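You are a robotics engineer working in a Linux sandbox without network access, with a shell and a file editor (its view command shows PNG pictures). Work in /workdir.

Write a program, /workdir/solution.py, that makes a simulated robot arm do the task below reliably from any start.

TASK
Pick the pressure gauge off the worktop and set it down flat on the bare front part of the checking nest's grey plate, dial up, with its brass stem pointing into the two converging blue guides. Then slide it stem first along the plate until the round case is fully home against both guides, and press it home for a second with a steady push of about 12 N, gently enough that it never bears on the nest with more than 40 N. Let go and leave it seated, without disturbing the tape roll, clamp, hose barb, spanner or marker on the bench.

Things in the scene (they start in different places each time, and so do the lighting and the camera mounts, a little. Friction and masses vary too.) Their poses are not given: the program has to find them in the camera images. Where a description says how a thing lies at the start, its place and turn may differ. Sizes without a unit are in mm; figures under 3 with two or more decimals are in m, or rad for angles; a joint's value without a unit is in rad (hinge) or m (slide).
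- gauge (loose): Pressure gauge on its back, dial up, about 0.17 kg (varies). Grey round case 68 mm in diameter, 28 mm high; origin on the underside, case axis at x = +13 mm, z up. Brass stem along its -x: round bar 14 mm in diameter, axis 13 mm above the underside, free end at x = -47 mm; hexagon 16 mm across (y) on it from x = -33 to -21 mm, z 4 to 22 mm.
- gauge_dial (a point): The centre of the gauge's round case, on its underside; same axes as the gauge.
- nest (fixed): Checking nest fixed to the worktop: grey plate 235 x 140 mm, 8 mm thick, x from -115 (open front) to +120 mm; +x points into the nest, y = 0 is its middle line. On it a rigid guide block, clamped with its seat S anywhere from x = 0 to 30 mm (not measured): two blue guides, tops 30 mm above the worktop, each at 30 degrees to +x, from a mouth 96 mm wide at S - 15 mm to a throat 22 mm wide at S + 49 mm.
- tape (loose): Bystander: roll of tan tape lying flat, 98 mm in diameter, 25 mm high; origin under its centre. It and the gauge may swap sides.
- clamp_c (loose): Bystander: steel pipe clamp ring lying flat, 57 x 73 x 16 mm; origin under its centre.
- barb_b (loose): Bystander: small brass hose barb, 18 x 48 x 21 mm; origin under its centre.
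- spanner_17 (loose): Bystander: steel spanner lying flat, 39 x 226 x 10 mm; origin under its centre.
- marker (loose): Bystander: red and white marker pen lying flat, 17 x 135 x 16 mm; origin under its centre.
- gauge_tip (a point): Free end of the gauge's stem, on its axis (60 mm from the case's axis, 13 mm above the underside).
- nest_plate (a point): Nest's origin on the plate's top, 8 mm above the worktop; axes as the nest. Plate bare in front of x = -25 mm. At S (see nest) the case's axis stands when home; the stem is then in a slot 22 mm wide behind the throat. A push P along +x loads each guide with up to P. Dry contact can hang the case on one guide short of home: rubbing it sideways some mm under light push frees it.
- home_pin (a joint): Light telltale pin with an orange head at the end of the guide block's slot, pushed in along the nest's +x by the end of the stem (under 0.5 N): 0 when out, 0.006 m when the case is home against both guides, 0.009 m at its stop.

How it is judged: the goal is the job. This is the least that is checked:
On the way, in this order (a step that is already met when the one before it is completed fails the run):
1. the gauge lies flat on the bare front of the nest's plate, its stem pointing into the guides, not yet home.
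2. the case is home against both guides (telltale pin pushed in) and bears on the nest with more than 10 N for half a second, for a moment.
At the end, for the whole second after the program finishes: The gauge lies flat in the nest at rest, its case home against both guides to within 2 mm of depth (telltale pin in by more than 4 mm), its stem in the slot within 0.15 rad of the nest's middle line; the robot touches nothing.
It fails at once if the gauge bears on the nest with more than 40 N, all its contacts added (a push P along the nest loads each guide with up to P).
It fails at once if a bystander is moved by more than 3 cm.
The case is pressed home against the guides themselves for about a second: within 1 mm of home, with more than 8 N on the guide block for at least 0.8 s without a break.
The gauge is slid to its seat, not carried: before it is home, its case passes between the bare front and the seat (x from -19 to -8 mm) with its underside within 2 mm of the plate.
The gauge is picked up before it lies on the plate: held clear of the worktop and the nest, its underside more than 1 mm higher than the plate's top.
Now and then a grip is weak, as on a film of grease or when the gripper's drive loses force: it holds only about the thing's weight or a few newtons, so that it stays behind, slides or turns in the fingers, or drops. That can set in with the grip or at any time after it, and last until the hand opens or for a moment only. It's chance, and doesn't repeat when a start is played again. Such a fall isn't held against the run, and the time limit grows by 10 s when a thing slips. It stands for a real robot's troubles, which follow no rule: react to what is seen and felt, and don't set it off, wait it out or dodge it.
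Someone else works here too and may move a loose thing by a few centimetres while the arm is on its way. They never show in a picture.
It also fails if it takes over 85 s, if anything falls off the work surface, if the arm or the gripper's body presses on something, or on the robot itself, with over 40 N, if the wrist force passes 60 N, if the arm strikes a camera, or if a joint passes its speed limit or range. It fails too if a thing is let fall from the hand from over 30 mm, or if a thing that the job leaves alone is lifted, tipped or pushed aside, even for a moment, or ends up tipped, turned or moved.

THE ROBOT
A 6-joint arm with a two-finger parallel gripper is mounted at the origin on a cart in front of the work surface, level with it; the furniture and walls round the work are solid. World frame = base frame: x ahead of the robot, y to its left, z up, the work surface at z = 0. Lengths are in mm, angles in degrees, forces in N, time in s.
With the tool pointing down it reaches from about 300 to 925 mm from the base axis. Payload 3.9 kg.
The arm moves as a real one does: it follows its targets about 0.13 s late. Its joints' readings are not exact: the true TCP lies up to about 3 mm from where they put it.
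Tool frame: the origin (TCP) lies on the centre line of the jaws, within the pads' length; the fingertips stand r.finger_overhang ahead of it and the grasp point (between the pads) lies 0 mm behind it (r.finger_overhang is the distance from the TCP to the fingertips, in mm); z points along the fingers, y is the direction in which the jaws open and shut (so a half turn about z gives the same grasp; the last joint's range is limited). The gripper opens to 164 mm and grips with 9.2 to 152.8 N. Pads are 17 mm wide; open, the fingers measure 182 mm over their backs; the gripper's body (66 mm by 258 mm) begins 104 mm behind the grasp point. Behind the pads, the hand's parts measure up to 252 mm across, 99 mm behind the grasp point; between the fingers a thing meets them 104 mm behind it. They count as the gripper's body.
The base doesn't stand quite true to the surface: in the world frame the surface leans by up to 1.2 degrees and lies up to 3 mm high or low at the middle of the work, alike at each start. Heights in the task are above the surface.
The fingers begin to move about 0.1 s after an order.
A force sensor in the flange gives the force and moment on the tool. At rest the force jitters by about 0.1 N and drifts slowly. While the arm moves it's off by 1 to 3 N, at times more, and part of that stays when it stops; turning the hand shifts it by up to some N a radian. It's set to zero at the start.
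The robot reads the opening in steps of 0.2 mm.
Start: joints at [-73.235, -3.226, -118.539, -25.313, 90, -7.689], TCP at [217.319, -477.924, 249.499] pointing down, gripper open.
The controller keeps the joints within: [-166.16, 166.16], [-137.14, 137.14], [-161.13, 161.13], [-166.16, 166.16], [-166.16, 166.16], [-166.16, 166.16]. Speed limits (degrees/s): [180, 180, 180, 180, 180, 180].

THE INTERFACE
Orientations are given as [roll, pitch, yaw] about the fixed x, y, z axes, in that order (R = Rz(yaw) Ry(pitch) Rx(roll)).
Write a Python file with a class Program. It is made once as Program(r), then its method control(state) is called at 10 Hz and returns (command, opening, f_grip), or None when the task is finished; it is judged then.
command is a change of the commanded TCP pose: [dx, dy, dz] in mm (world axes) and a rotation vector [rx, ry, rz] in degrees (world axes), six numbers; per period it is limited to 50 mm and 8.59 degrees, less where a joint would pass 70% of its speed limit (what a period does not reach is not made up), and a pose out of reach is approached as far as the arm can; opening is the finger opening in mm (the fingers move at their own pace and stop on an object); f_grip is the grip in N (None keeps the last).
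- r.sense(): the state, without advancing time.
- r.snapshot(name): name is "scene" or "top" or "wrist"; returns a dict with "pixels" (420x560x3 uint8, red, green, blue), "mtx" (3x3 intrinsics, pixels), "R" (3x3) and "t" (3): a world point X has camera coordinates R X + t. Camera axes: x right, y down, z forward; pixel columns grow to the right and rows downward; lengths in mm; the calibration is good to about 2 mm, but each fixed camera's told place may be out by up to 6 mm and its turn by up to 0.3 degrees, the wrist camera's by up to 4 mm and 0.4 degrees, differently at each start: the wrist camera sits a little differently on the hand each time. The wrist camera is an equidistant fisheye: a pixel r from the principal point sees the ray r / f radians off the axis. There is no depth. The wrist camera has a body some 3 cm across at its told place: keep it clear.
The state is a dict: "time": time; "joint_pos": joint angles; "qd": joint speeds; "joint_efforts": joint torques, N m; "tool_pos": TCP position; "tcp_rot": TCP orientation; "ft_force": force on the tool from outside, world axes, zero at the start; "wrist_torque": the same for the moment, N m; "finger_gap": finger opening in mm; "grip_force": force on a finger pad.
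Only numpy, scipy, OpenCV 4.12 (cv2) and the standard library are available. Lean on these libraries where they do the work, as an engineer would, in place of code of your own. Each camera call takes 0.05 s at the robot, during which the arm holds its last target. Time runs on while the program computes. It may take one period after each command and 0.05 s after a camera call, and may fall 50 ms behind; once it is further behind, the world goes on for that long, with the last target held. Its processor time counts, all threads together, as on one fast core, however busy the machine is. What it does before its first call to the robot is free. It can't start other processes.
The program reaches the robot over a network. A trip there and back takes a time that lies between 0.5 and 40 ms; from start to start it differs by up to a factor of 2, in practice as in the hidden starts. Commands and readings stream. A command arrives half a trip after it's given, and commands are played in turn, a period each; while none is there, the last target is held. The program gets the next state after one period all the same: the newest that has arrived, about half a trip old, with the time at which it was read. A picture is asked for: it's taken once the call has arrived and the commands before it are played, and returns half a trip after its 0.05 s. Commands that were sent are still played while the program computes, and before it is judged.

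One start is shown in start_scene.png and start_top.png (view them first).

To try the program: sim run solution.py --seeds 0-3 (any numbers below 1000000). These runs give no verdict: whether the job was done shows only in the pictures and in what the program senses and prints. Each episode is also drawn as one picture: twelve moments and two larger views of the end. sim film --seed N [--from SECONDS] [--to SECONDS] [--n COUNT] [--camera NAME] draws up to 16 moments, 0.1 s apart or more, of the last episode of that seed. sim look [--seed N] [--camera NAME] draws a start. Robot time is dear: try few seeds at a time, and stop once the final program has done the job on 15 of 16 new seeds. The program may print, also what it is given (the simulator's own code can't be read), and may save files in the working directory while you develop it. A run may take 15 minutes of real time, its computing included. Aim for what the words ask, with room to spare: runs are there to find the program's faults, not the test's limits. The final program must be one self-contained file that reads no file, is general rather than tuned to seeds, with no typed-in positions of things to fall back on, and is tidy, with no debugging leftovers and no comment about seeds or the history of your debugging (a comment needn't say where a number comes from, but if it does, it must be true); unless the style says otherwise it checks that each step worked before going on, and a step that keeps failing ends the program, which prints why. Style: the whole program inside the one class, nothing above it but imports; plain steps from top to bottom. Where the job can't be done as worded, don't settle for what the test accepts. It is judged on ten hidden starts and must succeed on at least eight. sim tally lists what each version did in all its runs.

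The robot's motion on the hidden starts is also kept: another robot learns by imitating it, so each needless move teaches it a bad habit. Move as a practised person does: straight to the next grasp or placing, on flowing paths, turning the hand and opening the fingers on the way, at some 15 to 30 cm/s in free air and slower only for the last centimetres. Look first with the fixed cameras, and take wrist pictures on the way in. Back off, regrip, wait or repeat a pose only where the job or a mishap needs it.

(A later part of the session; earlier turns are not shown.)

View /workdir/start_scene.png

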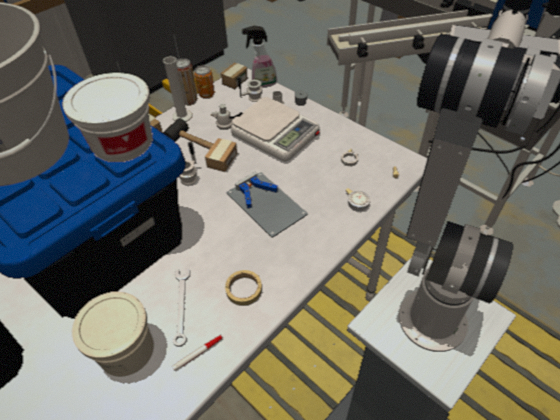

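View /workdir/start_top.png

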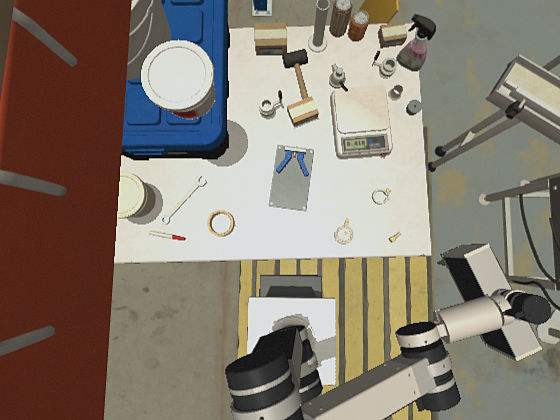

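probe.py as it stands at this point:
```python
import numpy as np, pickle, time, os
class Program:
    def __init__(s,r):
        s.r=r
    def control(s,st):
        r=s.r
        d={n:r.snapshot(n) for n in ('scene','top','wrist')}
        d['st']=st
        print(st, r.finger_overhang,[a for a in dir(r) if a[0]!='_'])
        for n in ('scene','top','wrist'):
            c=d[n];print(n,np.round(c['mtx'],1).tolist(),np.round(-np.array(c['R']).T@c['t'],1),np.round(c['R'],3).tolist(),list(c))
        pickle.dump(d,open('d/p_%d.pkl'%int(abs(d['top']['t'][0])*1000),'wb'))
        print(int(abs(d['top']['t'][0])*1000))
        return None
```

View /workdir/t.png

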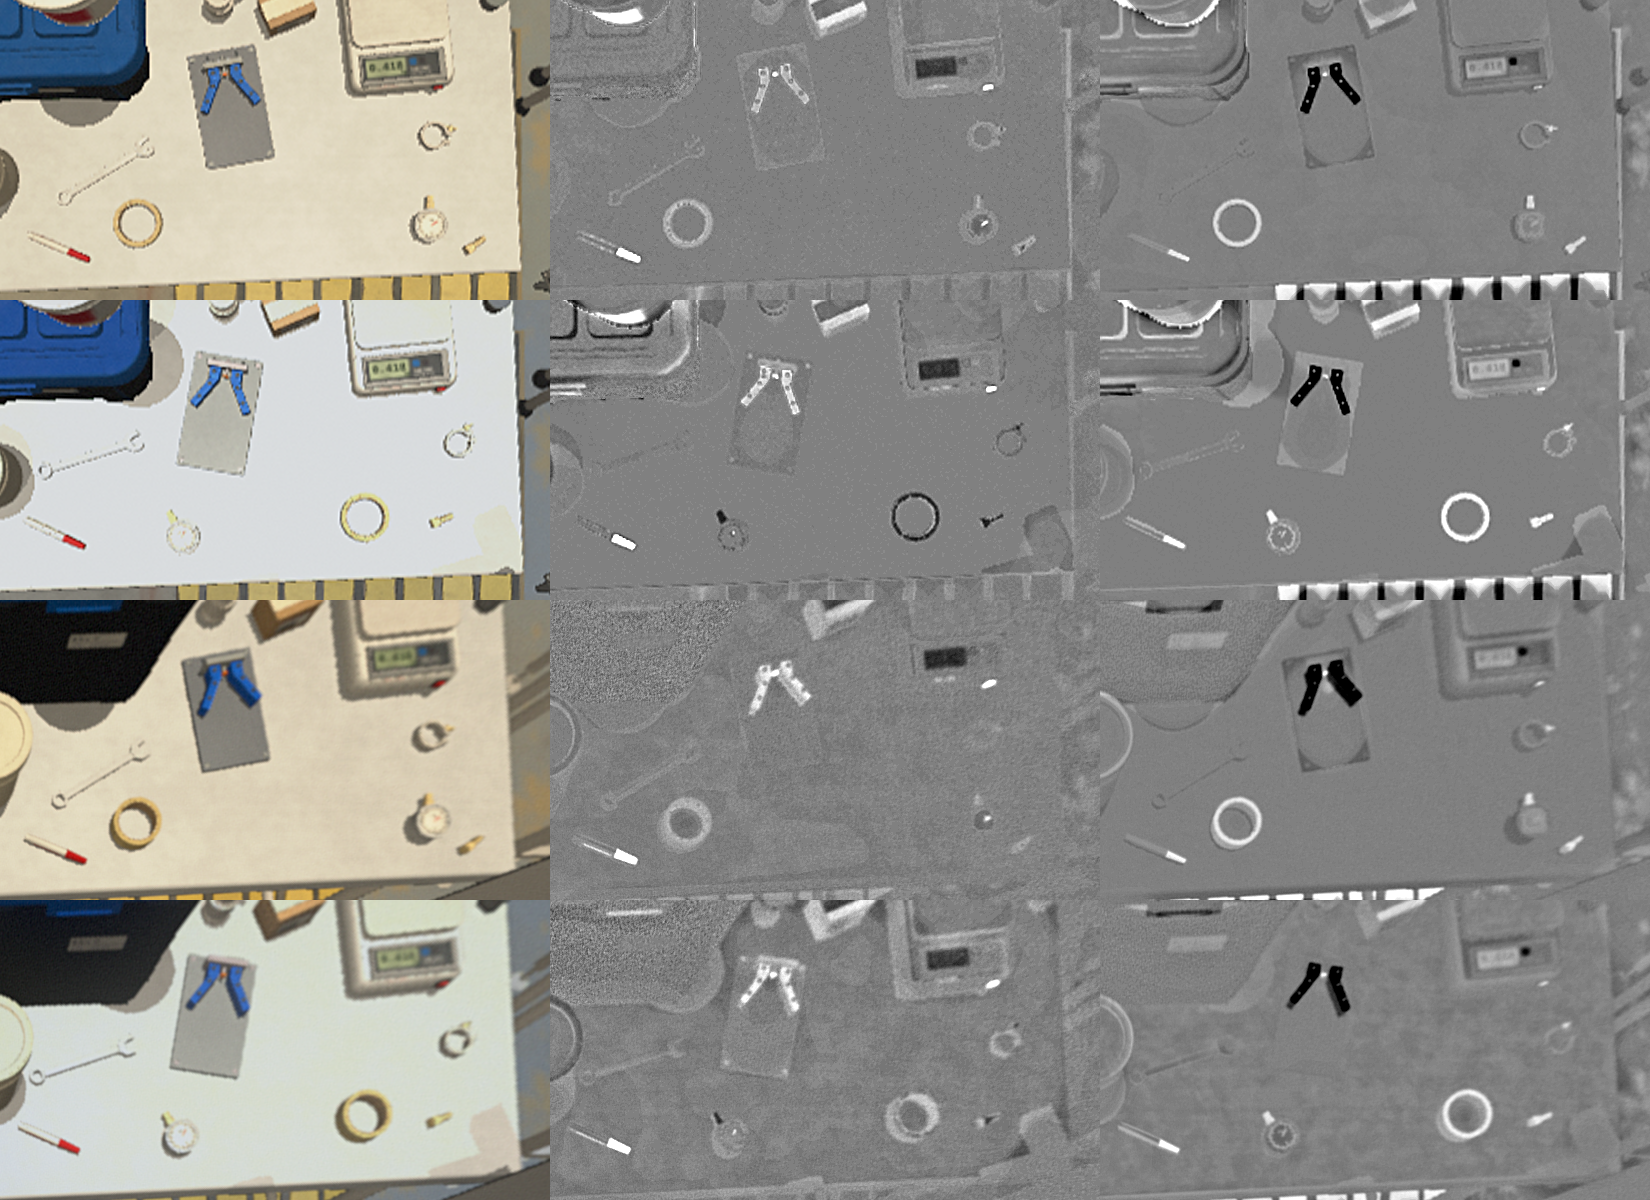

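```bash
cd /workdir; cat > v3.py <<'E'
import pickle,cv2,numpy as np
def rect(c,z,res=1.25):
    y,x=np.meshgrid(np.arange(500,0,-res),np.arange(950,450,-res))
    P=np.dstack([x,y,np.full_like(x,z)])@c['R'].T+c['t']
    uv=(P/P[...,2:])@c['mtx'].T
    im=cv2.remap(c['pixels'],uv[...,:2].astype('f'),None,cv2.INTER_CUBIC)
    im=(255*(im/255.)**.6).astype('uint8')
    im[40::80]=255,0,0; im[:,::80]=255,0,0
    return im
d=pickle.load(open(f'd/s4.pkl','rb'))
cv2.imwrite('t.png',np.vstack([np.hstack([rect(d[n],z) for z in (0,200,250,300)]) for n in('top','scene')])[...,::-1])
E
python3 v3.py
```

View /workdir/t.png

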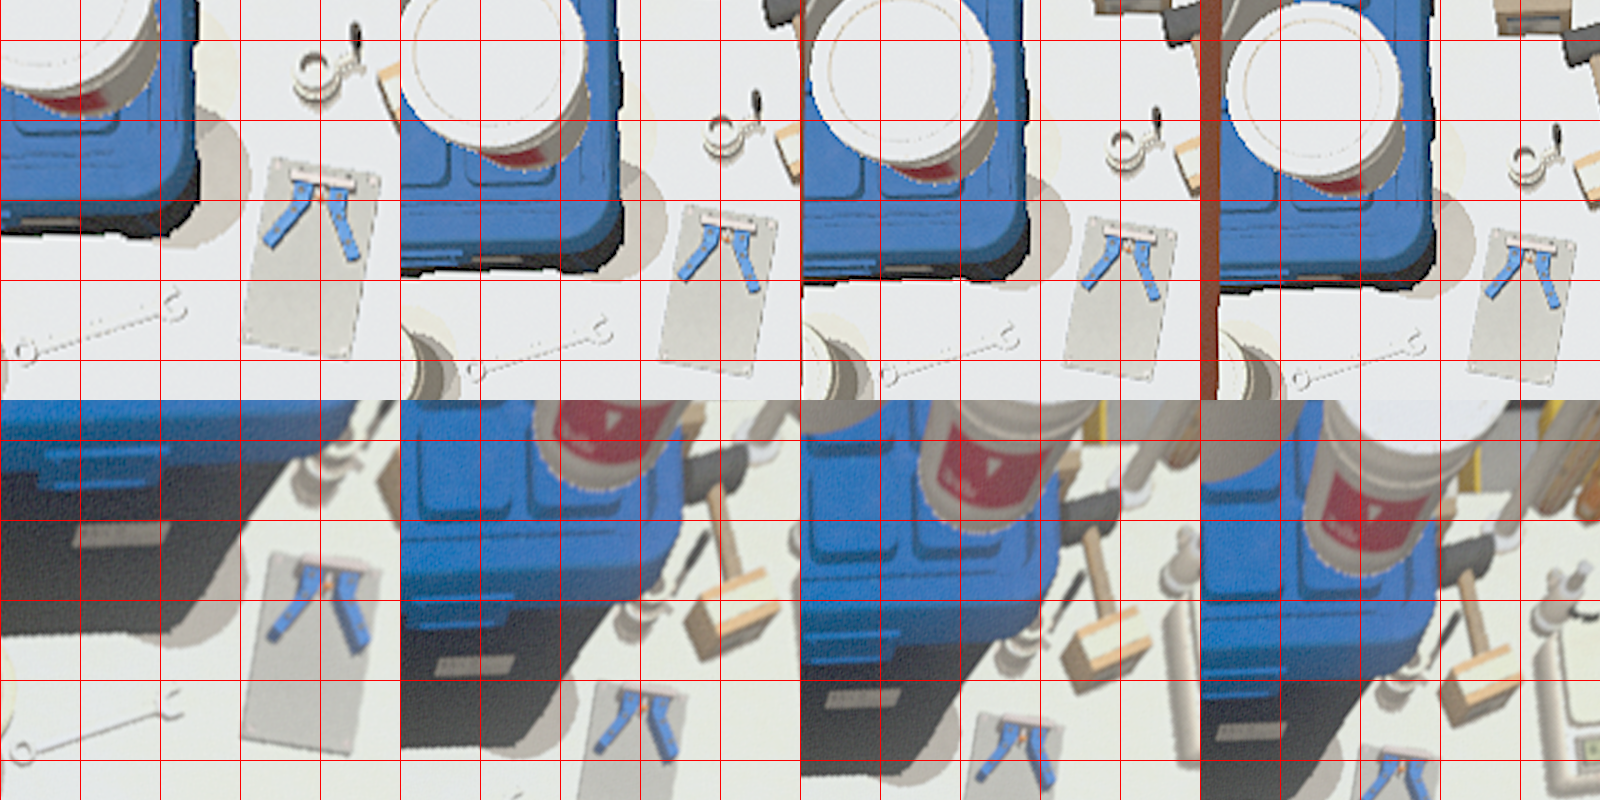

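```bash
cd /workdir; cat > probe2.py <<'E'
import numpy as np, pickle
from scipy.spatial.transform import Rotation as Ro
class Program:
    def __init__(s,r):
        s.r=r; s.g=s.run(); s.op=110; s.L=[]
    def control(s,st):
        s.st=st
        return next(s.g,None)
    def go(s,p,yaw,T):
        R=Ro.from_euler('xyz',[180,0,yaw],degrees=True)
        d=np.r_[np.array(p)-s.p,(R*s.R.inv()).as_rotvec(degrees=True)]
        u=np.linspace(0,1,int(T*10)+1);u=u*u*(3-2*u)
        for k in np.diff(u): yield d*k,s.op,40
        s.p=np.array(p,float);s.R=R
    def snap(s,n=4):
        for i in range(n):
            yield np.zeros(6),s.op,40
            if n>4: print(s.st['finger_gap'],s.st['grip_force'],s.st['ft_force'].round(1))
        c=s.r.snapshot('wrist');c['st']=s.st;s.L.append(c)
        print(s.st['time'],s.p,s.st['tool_pos'].round(1),s.st['ft_force'].round(1),s.st['joint_pos'].round())
    def run(s):
        k=int(abs(s.r.snapshot('top')['t'][0])*1000)
        i,g,n={32768:(1,(398,-308,0),(634,88,10.5)),35638:(4,(374,182,22),(622,110,-8))}[k]
        s.p=s.st['tool_pos'];s.R=Ro.from_euler('xyz',s.st['tcp_rot'],degrees=True)
        yield from s.go([*g[:2],160],g[2],3); yield from s.snap()
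        yield from s.go([*g[:2],70],g[2],.8); yield from s.snap()
        yield from s.go([*g[:2],24],g[2],.8); yield from s.snap()
        s.op=50; yield from s.snap(10)
        yield from s.go([*g[:2],60],g[2],.6); yield from s.snap()
        a=np.radians(n[2]);f=np.array(n[:2])-65*np.array([np.cos(a),np.sin(a)])
        yield from s.go([*f,60],n[2],2); yield from s.snap()
        yield from s.go([*f,42],n[2],.5); yield from s.snap()
        pickle.dump(s.L,open(f'd/w{i}.pkl','wb'))
E
sim run probe2.py --seeds 1,4
cat > v4.py <<'E'
import pickle,cv2,numpy as np
A=[]
for i in(1,4):
    L=pickle.load(open(f'd/w{i}.pkl','rb'))
    A.append(np.vstack([cv2.resize(L[k]['pixels'][30:290,110:450],None,fx=2.3,fy=2.3,interpolation=2) for k in(1,3,6)]))
cv2.imwrite('w.png',np.hstack(A)[...,::-1])
E
python3 v4.py; ls pics
```

View /workdir/w.png

```text
seed 1: ran (13.06 s)
  peaks (forces smoothed over 0.04 s; joint_speed as a share of its limit): {'wrist_N': 2.79, 'joint_speed': 0.2}
  printed:
    3.4667 [ 398. -308.  160.] [ 398.1 -308.4  160.5] [2.  5.6 0.2] [ -46.    2. -131.  -43.   90.  -46.]
    4.75 [ 398. -308.   70.] [ 398.3 -308.5   70.7] [2.2 6.1 0.4] [ -46.   16. -137.  -63.   90.  -46.]
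    6.0333 [ 398. -308.   24.] [ 398.2 -308.4   24.6] [1.8 5.5 0.7] [ -46.   24. -139.  -73.   90.  -46.]
    110.01899999999999 0.0 [1.9 5.8 0.4]
    103.943 0.0 [1.7 5.6 0.2]
    90.27199999999999 0.13002668973058462 [0.1 3.5 0.7]
    75.516 0.16204692889004946 [1.6 5.1 0.1]
    67.27 39.984683218208374 [ 2.   5.6 -0.1]
    67.27 39.984707046387484 [ 2.1  5.7 -0.3]
    67.27 39.988418087305035 [1.9 6.  0.7]
    67.27 39.99091632096679 [1.7 6.1 1. ]
    67.27 39.991272073602886 [2.  6.1 1.4]
    67.27 39.99151850526687 [1.5 6.1 1.4]
    7.1167 [ 398. -308.   24.] [ 398.1 -308.4   24.5] [1.5 6.1 1.4] [ -46.   24. -139.  -73.   90.  -46.]
    8.2 [ 398. -308.   60.] [ 398.  -308.2   60.2] [ 2.6  5.8 -1.9] [ -46.   17. -138.  -65.   90.  -46.]
    10.6833 [570.08843101  76.15469084  60.        ] [570.1  75.6  60.5] [ 1.8  6.6 -1.6] [   1.   23. -126.  -60.   90.  -10.]
    11.6667 [570.08843101  76.15469084  42.        ] [570.3  75.8  42.6] [ 2.2  6.5 -1.5] [   1.   26. -127.  -63.   90.  -10.]
seed 4: ran (13.05 s)
  peaks (forces smoothed over 0.04 s; joint_speed as a share of its limit): {'wrist_N': 2.97, 'joint_speed': 0.32}
  printed:
    3.4667 [374. 182. 160.] [374.  181.5 160.5] [ 6.4 -1.3  0.2] [  16.  -11. -142.  -41.   90.   -6.]
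    4.7417 [374. 182.  70.] [374.5 181.7  70.8] [ 6.  -0.7  0.4] [  16.    7. -151.  -68.   90.   -6.]
    6.025 [374. 182.  24.] [374.2 181.6  24.6] [ 5.6 -0.9  0.3] [  16.   20. -153.  -83.   90.   -6.]
    110.01899999999999 0.0 [ 5.9 -0.8  0.1]
    105.02799999999999 0.0 [ 5.8 -1.1  0.2]
    91.357 0.0 [ 5.9 -1.   0.4]
    76.818 0.0 [ 5.9 -1.1  0.4]
    66.836 39.99342477880418 [ 5.5 -0.9  0.8]
    66.836 39.98681363649666 [ 5.3 -1.1  0.7]
    66.836 39.98646039515734 [ 5.5 -1.   0.5]
    66.836 39.98664507642388 [ 5.4 -0.8  0.3]
    66.836 39.98668586835265 [ 5.7 -0.9  0.4]
    66.836 39.98670634813607 [ 5.4 -1.2  0.5]
    7.1083 [374. 182.  24.] [374.1 181.6  24.5] [ 5.4 -1.2  0.5] [  16.   20. -153.  -83.   90.   -6.]
    8.1917 [374. 182.  60.] [373.8 181.5  60.2] [ 5.9 -0.4 -2.5] [  16.   10. -151.  -71.   90.   -6.]
    10.6667 [557.63257553 119.04625156  60.        ] [557.6 118.8  60.4] [ 3.3 -1.4 -1.7] [   5.   23. -127.  -60.   90.   13.]
    11.65 [557.63257553 119.04625156  42.        ] [557.8 118.6  42.6] [ 3.7 -1.7 -1.6] [   5.   26. -128.  -63.   90.   13.]
seed 1 drawn, picture: /workdir/pics/film_10_1.png
seed 4 drawn, picture: /workdir/pics/film_10_4.png
2 run
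film_10_1.png
film_10_4.png
```

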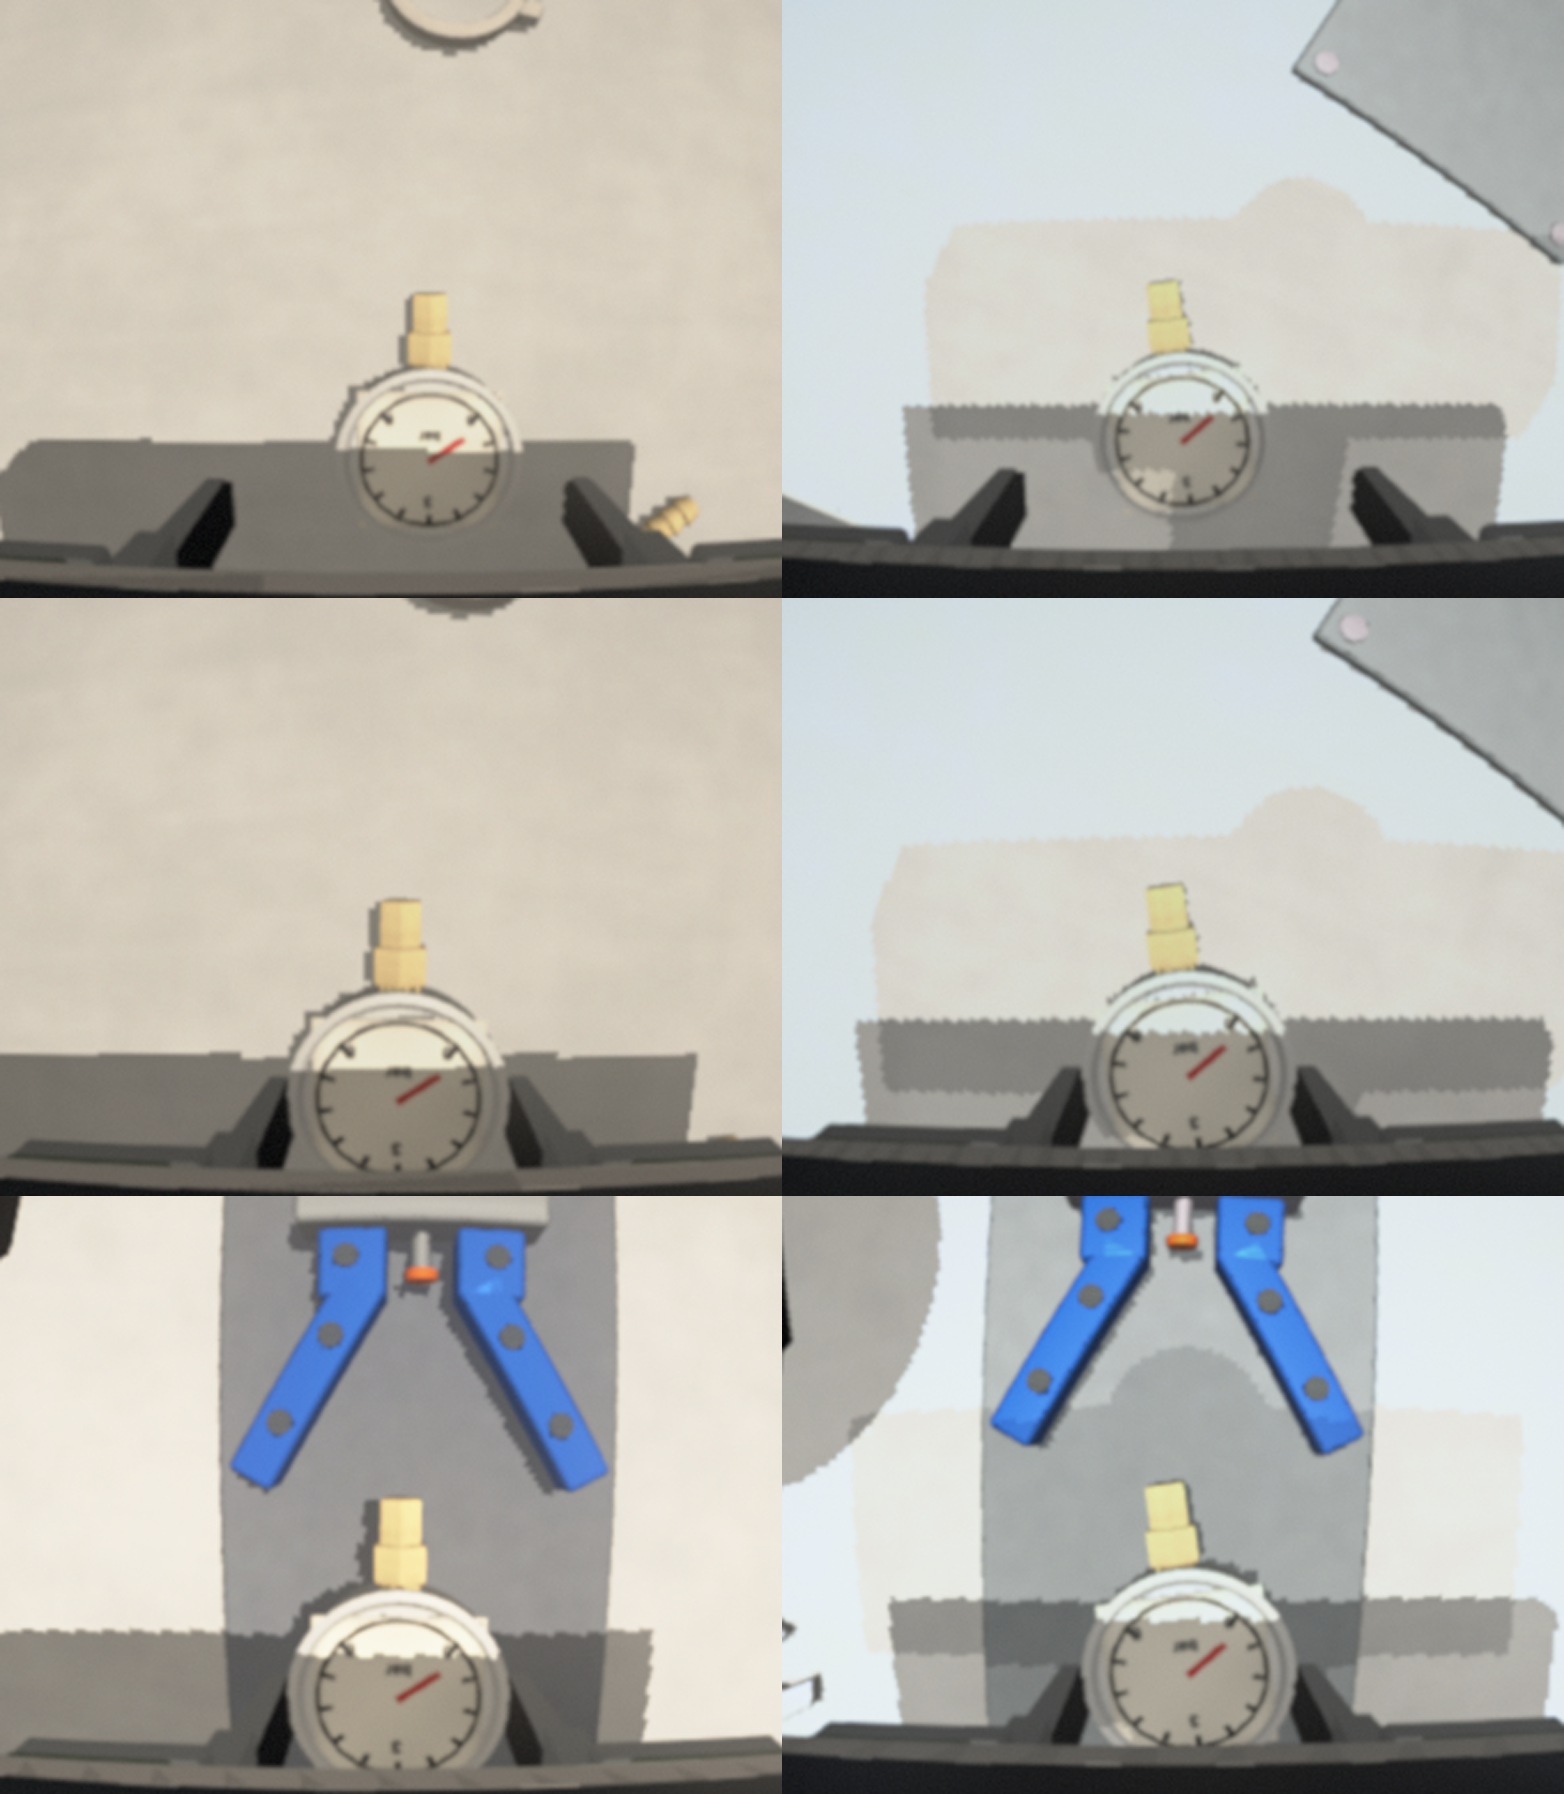

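```bash
cd /workdir; cat > v5.py <<'E'
import pickle,cv2,numpy as np
from scipy.optimize import least_squares
from scipy import ndimage as nd
from scipy.spatial.transform import Rotation as Ro
np.set_printoptions(precision=2,suppress=True,linewidth=150)
def proj(c,X):
    P=X@c['R'].T+c['t'];r=np.hypot(P[...,0],P[...,1])+1e-9
    return P[...,:2]*(np.arctan2(r,P[...,2])/r)[...,None]*c['mtx'][0,0]+c['mtx'][:2,2]
def rays(c,uv):
    q=(uv-c['mtx'][:2,2])/c['mtx'][0,0];r=np.linalg.norm(q,axis=1)[:,None]
    return -c['R'].T@c['t'],np.c_[q*np.sin(r)/r,np.cos(r)]@c['R']
def on(c,uv,z):
    o,d=rays(c,uv);return o+d*((z-o[2])/d[:,2:])
def rect(c,ctr,z,h,res):
    y,x=np.meshgrid(ctr[1]-np.arange(-h,h,res),ctr[0]-np.arange(-h,h,res))
    X=np.dstack([x,y,np.full_like(x,z)])
    return cv2.remap(c['pixels'],proj(c,X).astype('f'),None,2),X
out=[]
for i in(1,4):
    L=pickle.load(open(f'd/w{i}.pkl','rb'))
    for k,c in enumerate(L):
        p=c['st']['tool_pos'];z=28 if k<4 else p[2]+4
        im,X=rect(c,p,z,60,.5)
        g=np.log(im[...,0]+10.).astype('f');b=cv2.morphologyEx(g,cv2.MORPH_BLACKHAT,np.ones((7,7)))
        K=np.zeros((121,121),'f');cv2.circle(K,(60,60),50,1,2)
        s=cv2.filter2D(b,-1,K);ct=X[np.unravel_index(s.argmax(),s.shape)]
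        a=np.radians(np.arange(0,360,4));u=np.c_[np.cos(a),np.sin(a),0*a];rr=np.arange(22.5,27.6,.1)
        Q=ct+u[:,None]*rr[:,None];uv=proj(c,Q)
        v=cv2.remap(c['pixels'][...,0].astype('f'),uv.astype('f'),None,2);j=v.argmin(1);ok=(j>3)&(j<47)
        q=Q[np.arange(90),j][ok]
        f=least_squares(lambda w:np.linalg.norm(q[:,:2]-w[:2],axis=1)-w[2],[*ct[:2],25],loss='cauchy',f_scale=.2)
        o=-c['R'].T@c['t'];R=Ro.from_euler('xyz',c['st']['tcp_rot'],degrees=True)
        print(i,k,f.x,'camh',o[2]-z,'rel',R.inv().apply(np.r_[f.x[:2],z]-p),R.inv().apply(o-p),np.median(abs(f.fun)))
        if k in(0,3): out.append(np.hstack([im,cv2.cvtColor(np.clip(b*400,0,255).astype('uint8'),8)]))
        if k>=5:
            I=c['pixels'].astype('f');m=(I[...,2]-I[...,0])/(I[...,2]+I[...,0]+20)>.2
            h=nd.binary_fill_holes(m)&~m
            n,l,st,ce=cv2.connectedComponentsWithStats(h.astype('uint8'))
            P=on(c,ce[1:][st[1:,4]>40],30)[:,:2]
            P=P[np.linalg.norm(P-p[:2],axis=1)<200]
            m0=P.mean(0);U,S,V=np.linalg.svd(P-m0);print(m0,S,V[1]);print(((P-m0)@V.T).T)
            if k==6:
                e=V[1]*np.sign(V[1][0]);y,x=np.meshgrid(-np.arange(-80,80,.2),-np.arange(-80,80,.2))
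                X=np.dstack([m0[0]+x*e[0]-y*e[1],m0[1]+x*e[1]+y*e[0],0*x+30])
                im=cv2.remap(c['pixels'],proj(c,X).astype('f'),None,2);im[::50]=255;im[:,::50]=255
                globals()[f'N{i}']=im
A=np.hstack(out);A=cv2.resize(A,(1600,200))
cv2.imwrite('w.png',np.vstack([A,np.hstack([N1,N4])])[...,::-1])
E
python3 v5.py
```

View /workdir/w.png

View /workdir/pics/film_10_4.png

```text
1 0 [ 401.94 -316.36   25.02] camh 355.37130382624764 rel [  3.7    7.89 132.51] [  82.84   -4.11 -222.77] 0.15998640683701026
1 1 [ 401.32 -316.8    25.16] camh 265.58030653439357 rel [ 3.    8.31 42.72] [  82.8    -4.11 -222.75] 0.1269877877464758
1 2 [ 400.84 -317.     25.28] camh 219.48075801127115 rel [ 2.64  8.57 -3.39] [  82.82   -4.11 -222.77] 0.10012466723251912
1 3 [ 401.25 -304.95   25.26] camh 219.35673689489002 rel [ 3.12 -3.45 -3.49] [  82.85   -4.13 -222.76] 0.11236568194322061
1 4 [ 401.27 -304.81   25.21] camh 218.86177132934444 rel [ 3.3  -3.41 -4.  ] [  82.85   -4.11 -222.8 ] 0.13000296493774677
1 5 [572.75  79.51  25.22] camh 218.84043896140838 rel [ 3.32 -3.41 -4.  ] [  82.87   -4.12 -222.75] 0.11966572959325639
[684.66  93.12] [82.01 53.96] [0.98 0.18]
[[ 23.87 -24.17  28.51 -28.41  44.55 -44.35]
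 [ 26.78  26.63   0.53   0.54 -27.13 -27.36]]
1 6 [572.9   79.69  25.23] camh 218.8642142316998 rel [ 3.26 -3.39 -4.  ] [  82.82   -4.1  -222.76] 0.12951671055089875
[684.69  92.99] [82.1  53.88] [0.98 0.18]
[[ 24.1  -24.02  28.42 -28.49  44.51 -44.52]
 [ 26.6   26.69   0.56   0.6  -27.22 -27.23]]
4 0 [382.62 188.12  24.24] camh 355.3428837548335 rel [ 10.29  -2.93 132.5 ] [  82.85   -4.13 -222.76] 0.1323427890412212
4 1 [383.15 187.86  24.14] camh 265.7101401984784 rel [10.27 -2.43 42.83] [  82.8    -4.11 -222.74] 0.11836945213541306
4 2 [383.46 187.76  24.08] camh 219.4883220452004 rel [10.87 -2.2  -3.36] [  82.83   -4.11 -222.74] 0.10211596632613507
4 3 [384.16 186.38  24.09] camh 219.34567550653725 rel [11.11 -0.7  -3.5 ] [  82.82   -4.13 -222.77] 0.09816850039170788
4 4 [384.06 186.36  24.04] camh 218.82433340085618 rel [11.33 -0.66 -4.  ] [  82.86   -4.1  -222.79] 0.10418842802571149
4 5 [568.9  117.88  24.05] camh 218.88970059349498 rel [11.28 -0.7  -3.99] [  82.85   -4.11 -222.81] 0.08353031959218171
[684.86 104.33] [80.71 53.05] [ 0.99 -0.17]
[[ 23.61 -23.71  27.99 -28.05  43.81 -43.65]
 [ 26.34  26.23   0.55   0.4  -26.77 -26.76]]
4 6 [569.12 117.72  24.05] camh 218.9013952960898 rel [11.32 -0.69 -3.99] [  82.84   -4.12 -222.8 ] 0.0976164529118595
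[684.76 104.2 ] [80.59 52.93] [ 0.99 -0.16]
[[ 23.46 -23.72  28.   -27.93  43.79 -43.59]
 [ 26.19  26.26   0.57   0.4  -26.6  -26.81]]
```

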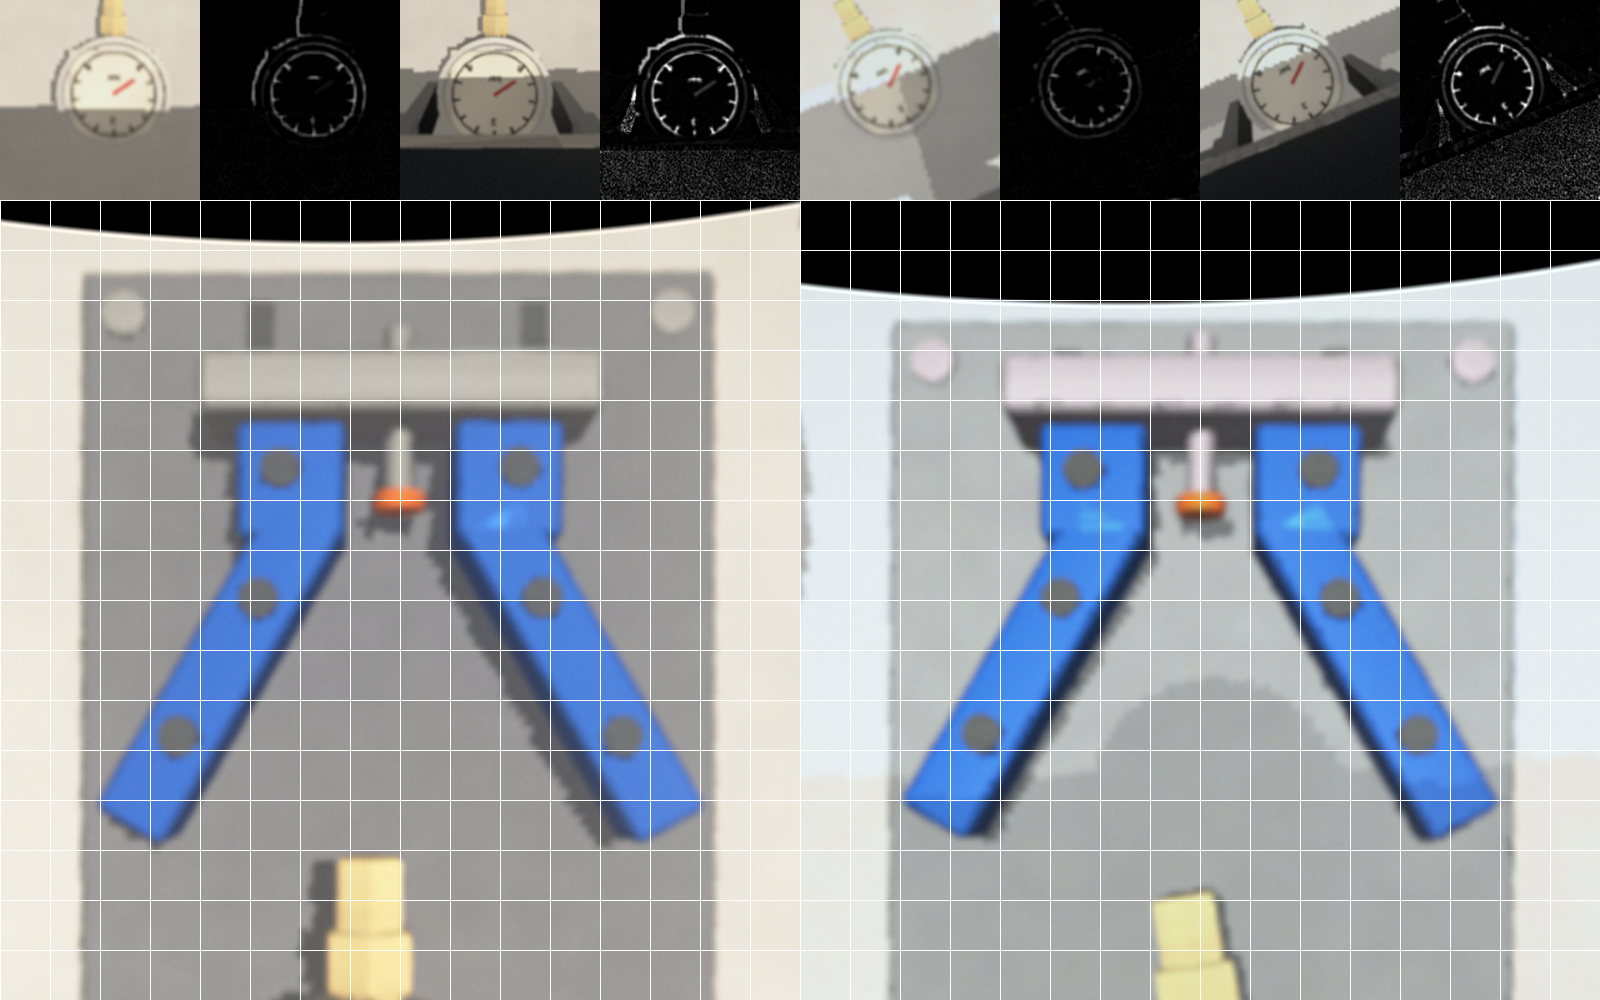

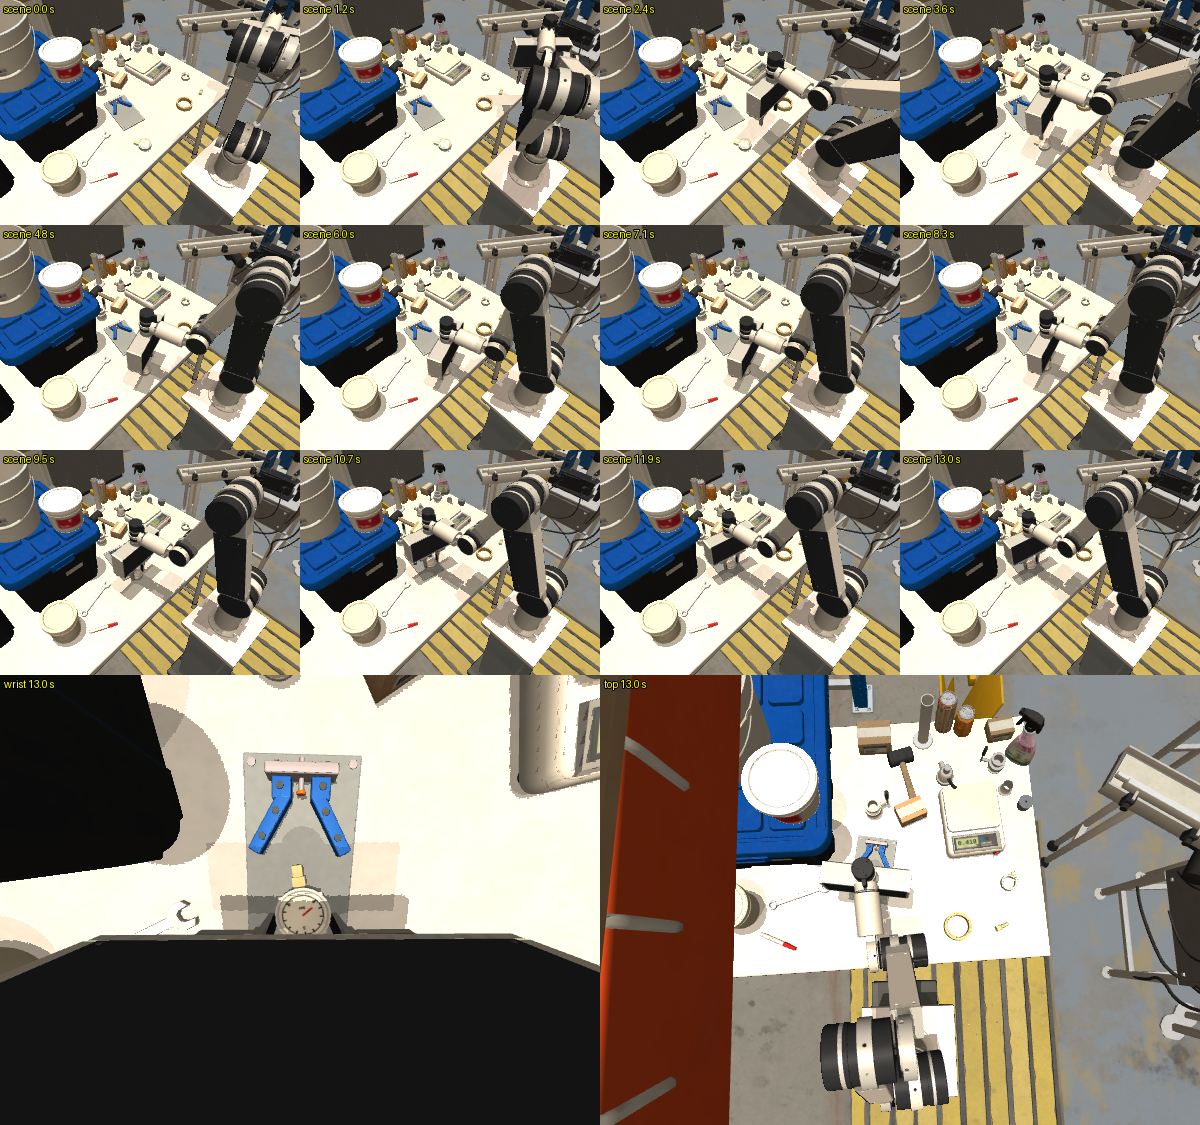

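```bash
cd /workdir; cat > probe.py <<'E'
import numpy as np, pickle
class Program:
    def __init__(s,r): s.r=r
    def control(s,st):
        d={n:s.r.snapshot(n) for n in ('scene','top')}
        k=int(abs(d['top']['t'][0])*1000)
        pickle.dump(d,open('d/p_%d.pkl'%k,'wb'));print('KEY',k)
E
sim run probe.py --seeds 8-31 | awk '/^seed .*ran/{s=$2+0} /KEY/{system("mv d/p_"$2".pkl d/s"s".pkl")}'; ls d | wc -l
cat > k.py <<'E'
import pickle,numpy as np
from scipy.optimize import least_squares
S=[c['st'] for i in(1,4) for c in pickle.load(open(f'd/w{i}.pkl','rb'))]+[pickle.load(open('d/s0.pkl','rb'))['st']]
q=np.radians([s['joint_pos'] for s in S]);P=np.array([s['tool_pos'] for s in S])
r=P[:,0]*np.cos(q[:,0])+P[:,1]*np.sin(q[:,0]);l=-P[:,0]*np.sin(q[:,0])+P[:,1]*np.cos(q[:,0]);print(l.round(1))
a=q[:,1];b=a-q[:,2]
f=least_squares(lambda w:np.r_[w[0]*np.sin(a)+w[1]*np.sin(b)+w[2]-r,w[0]*np.cos(a)+w[1]*np.cos(b)+w[3]-P[:,2]],[400,400,100,0]);print(f.x,abs(f.fun).max())
A,B,d,h=f.x
for R in(340,360,380,400,450,500):
  o=[]
  for t in np.radians([-15,-10,-5,0,5,10,15]):
    H=250;x=np.sqrt(R*R-70**2)-H*np.sin(t)-d*np.cos(t);z=25+H*np.cos(t)-d*np.sin(t)-H-h
    o.append(np.degrees(np.arccos((x*x+z*z-A*A-B*B)/2/A/B)))
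  print(R,np.round(o))
E
python3 k.py
```

```text
34
[70.4 70.4 70.4 70.4 70.4 70.2 70.2 70.2 70.2 70.2 70.2 70.2 70.2 70.1
 70.2]
[422.9082924  355.02214612 223.20574045 -20.9732911 ] 0.36101949542887724
340 [151. 156. 161. 166. 171. 178.  nan]
360 [148. 153. 158. 162. 167. 171. 175.]
380 [145. 150. 154. 159. 163. 167. 170.]
400 [142. 147. 151. 156. 160. 163. 166.]
450 [134. 139. 143. 148. 152. 155. 158.]
500 [126. 131. 135. 140. 143. 147. 149.]
/workdir/k.py:13: RuntimeWarning: invalid value encountered in arccos
  o.append(np.degrees(np.arccos((x*x+z*z-A*A-B*B)/2/A/B)))
```

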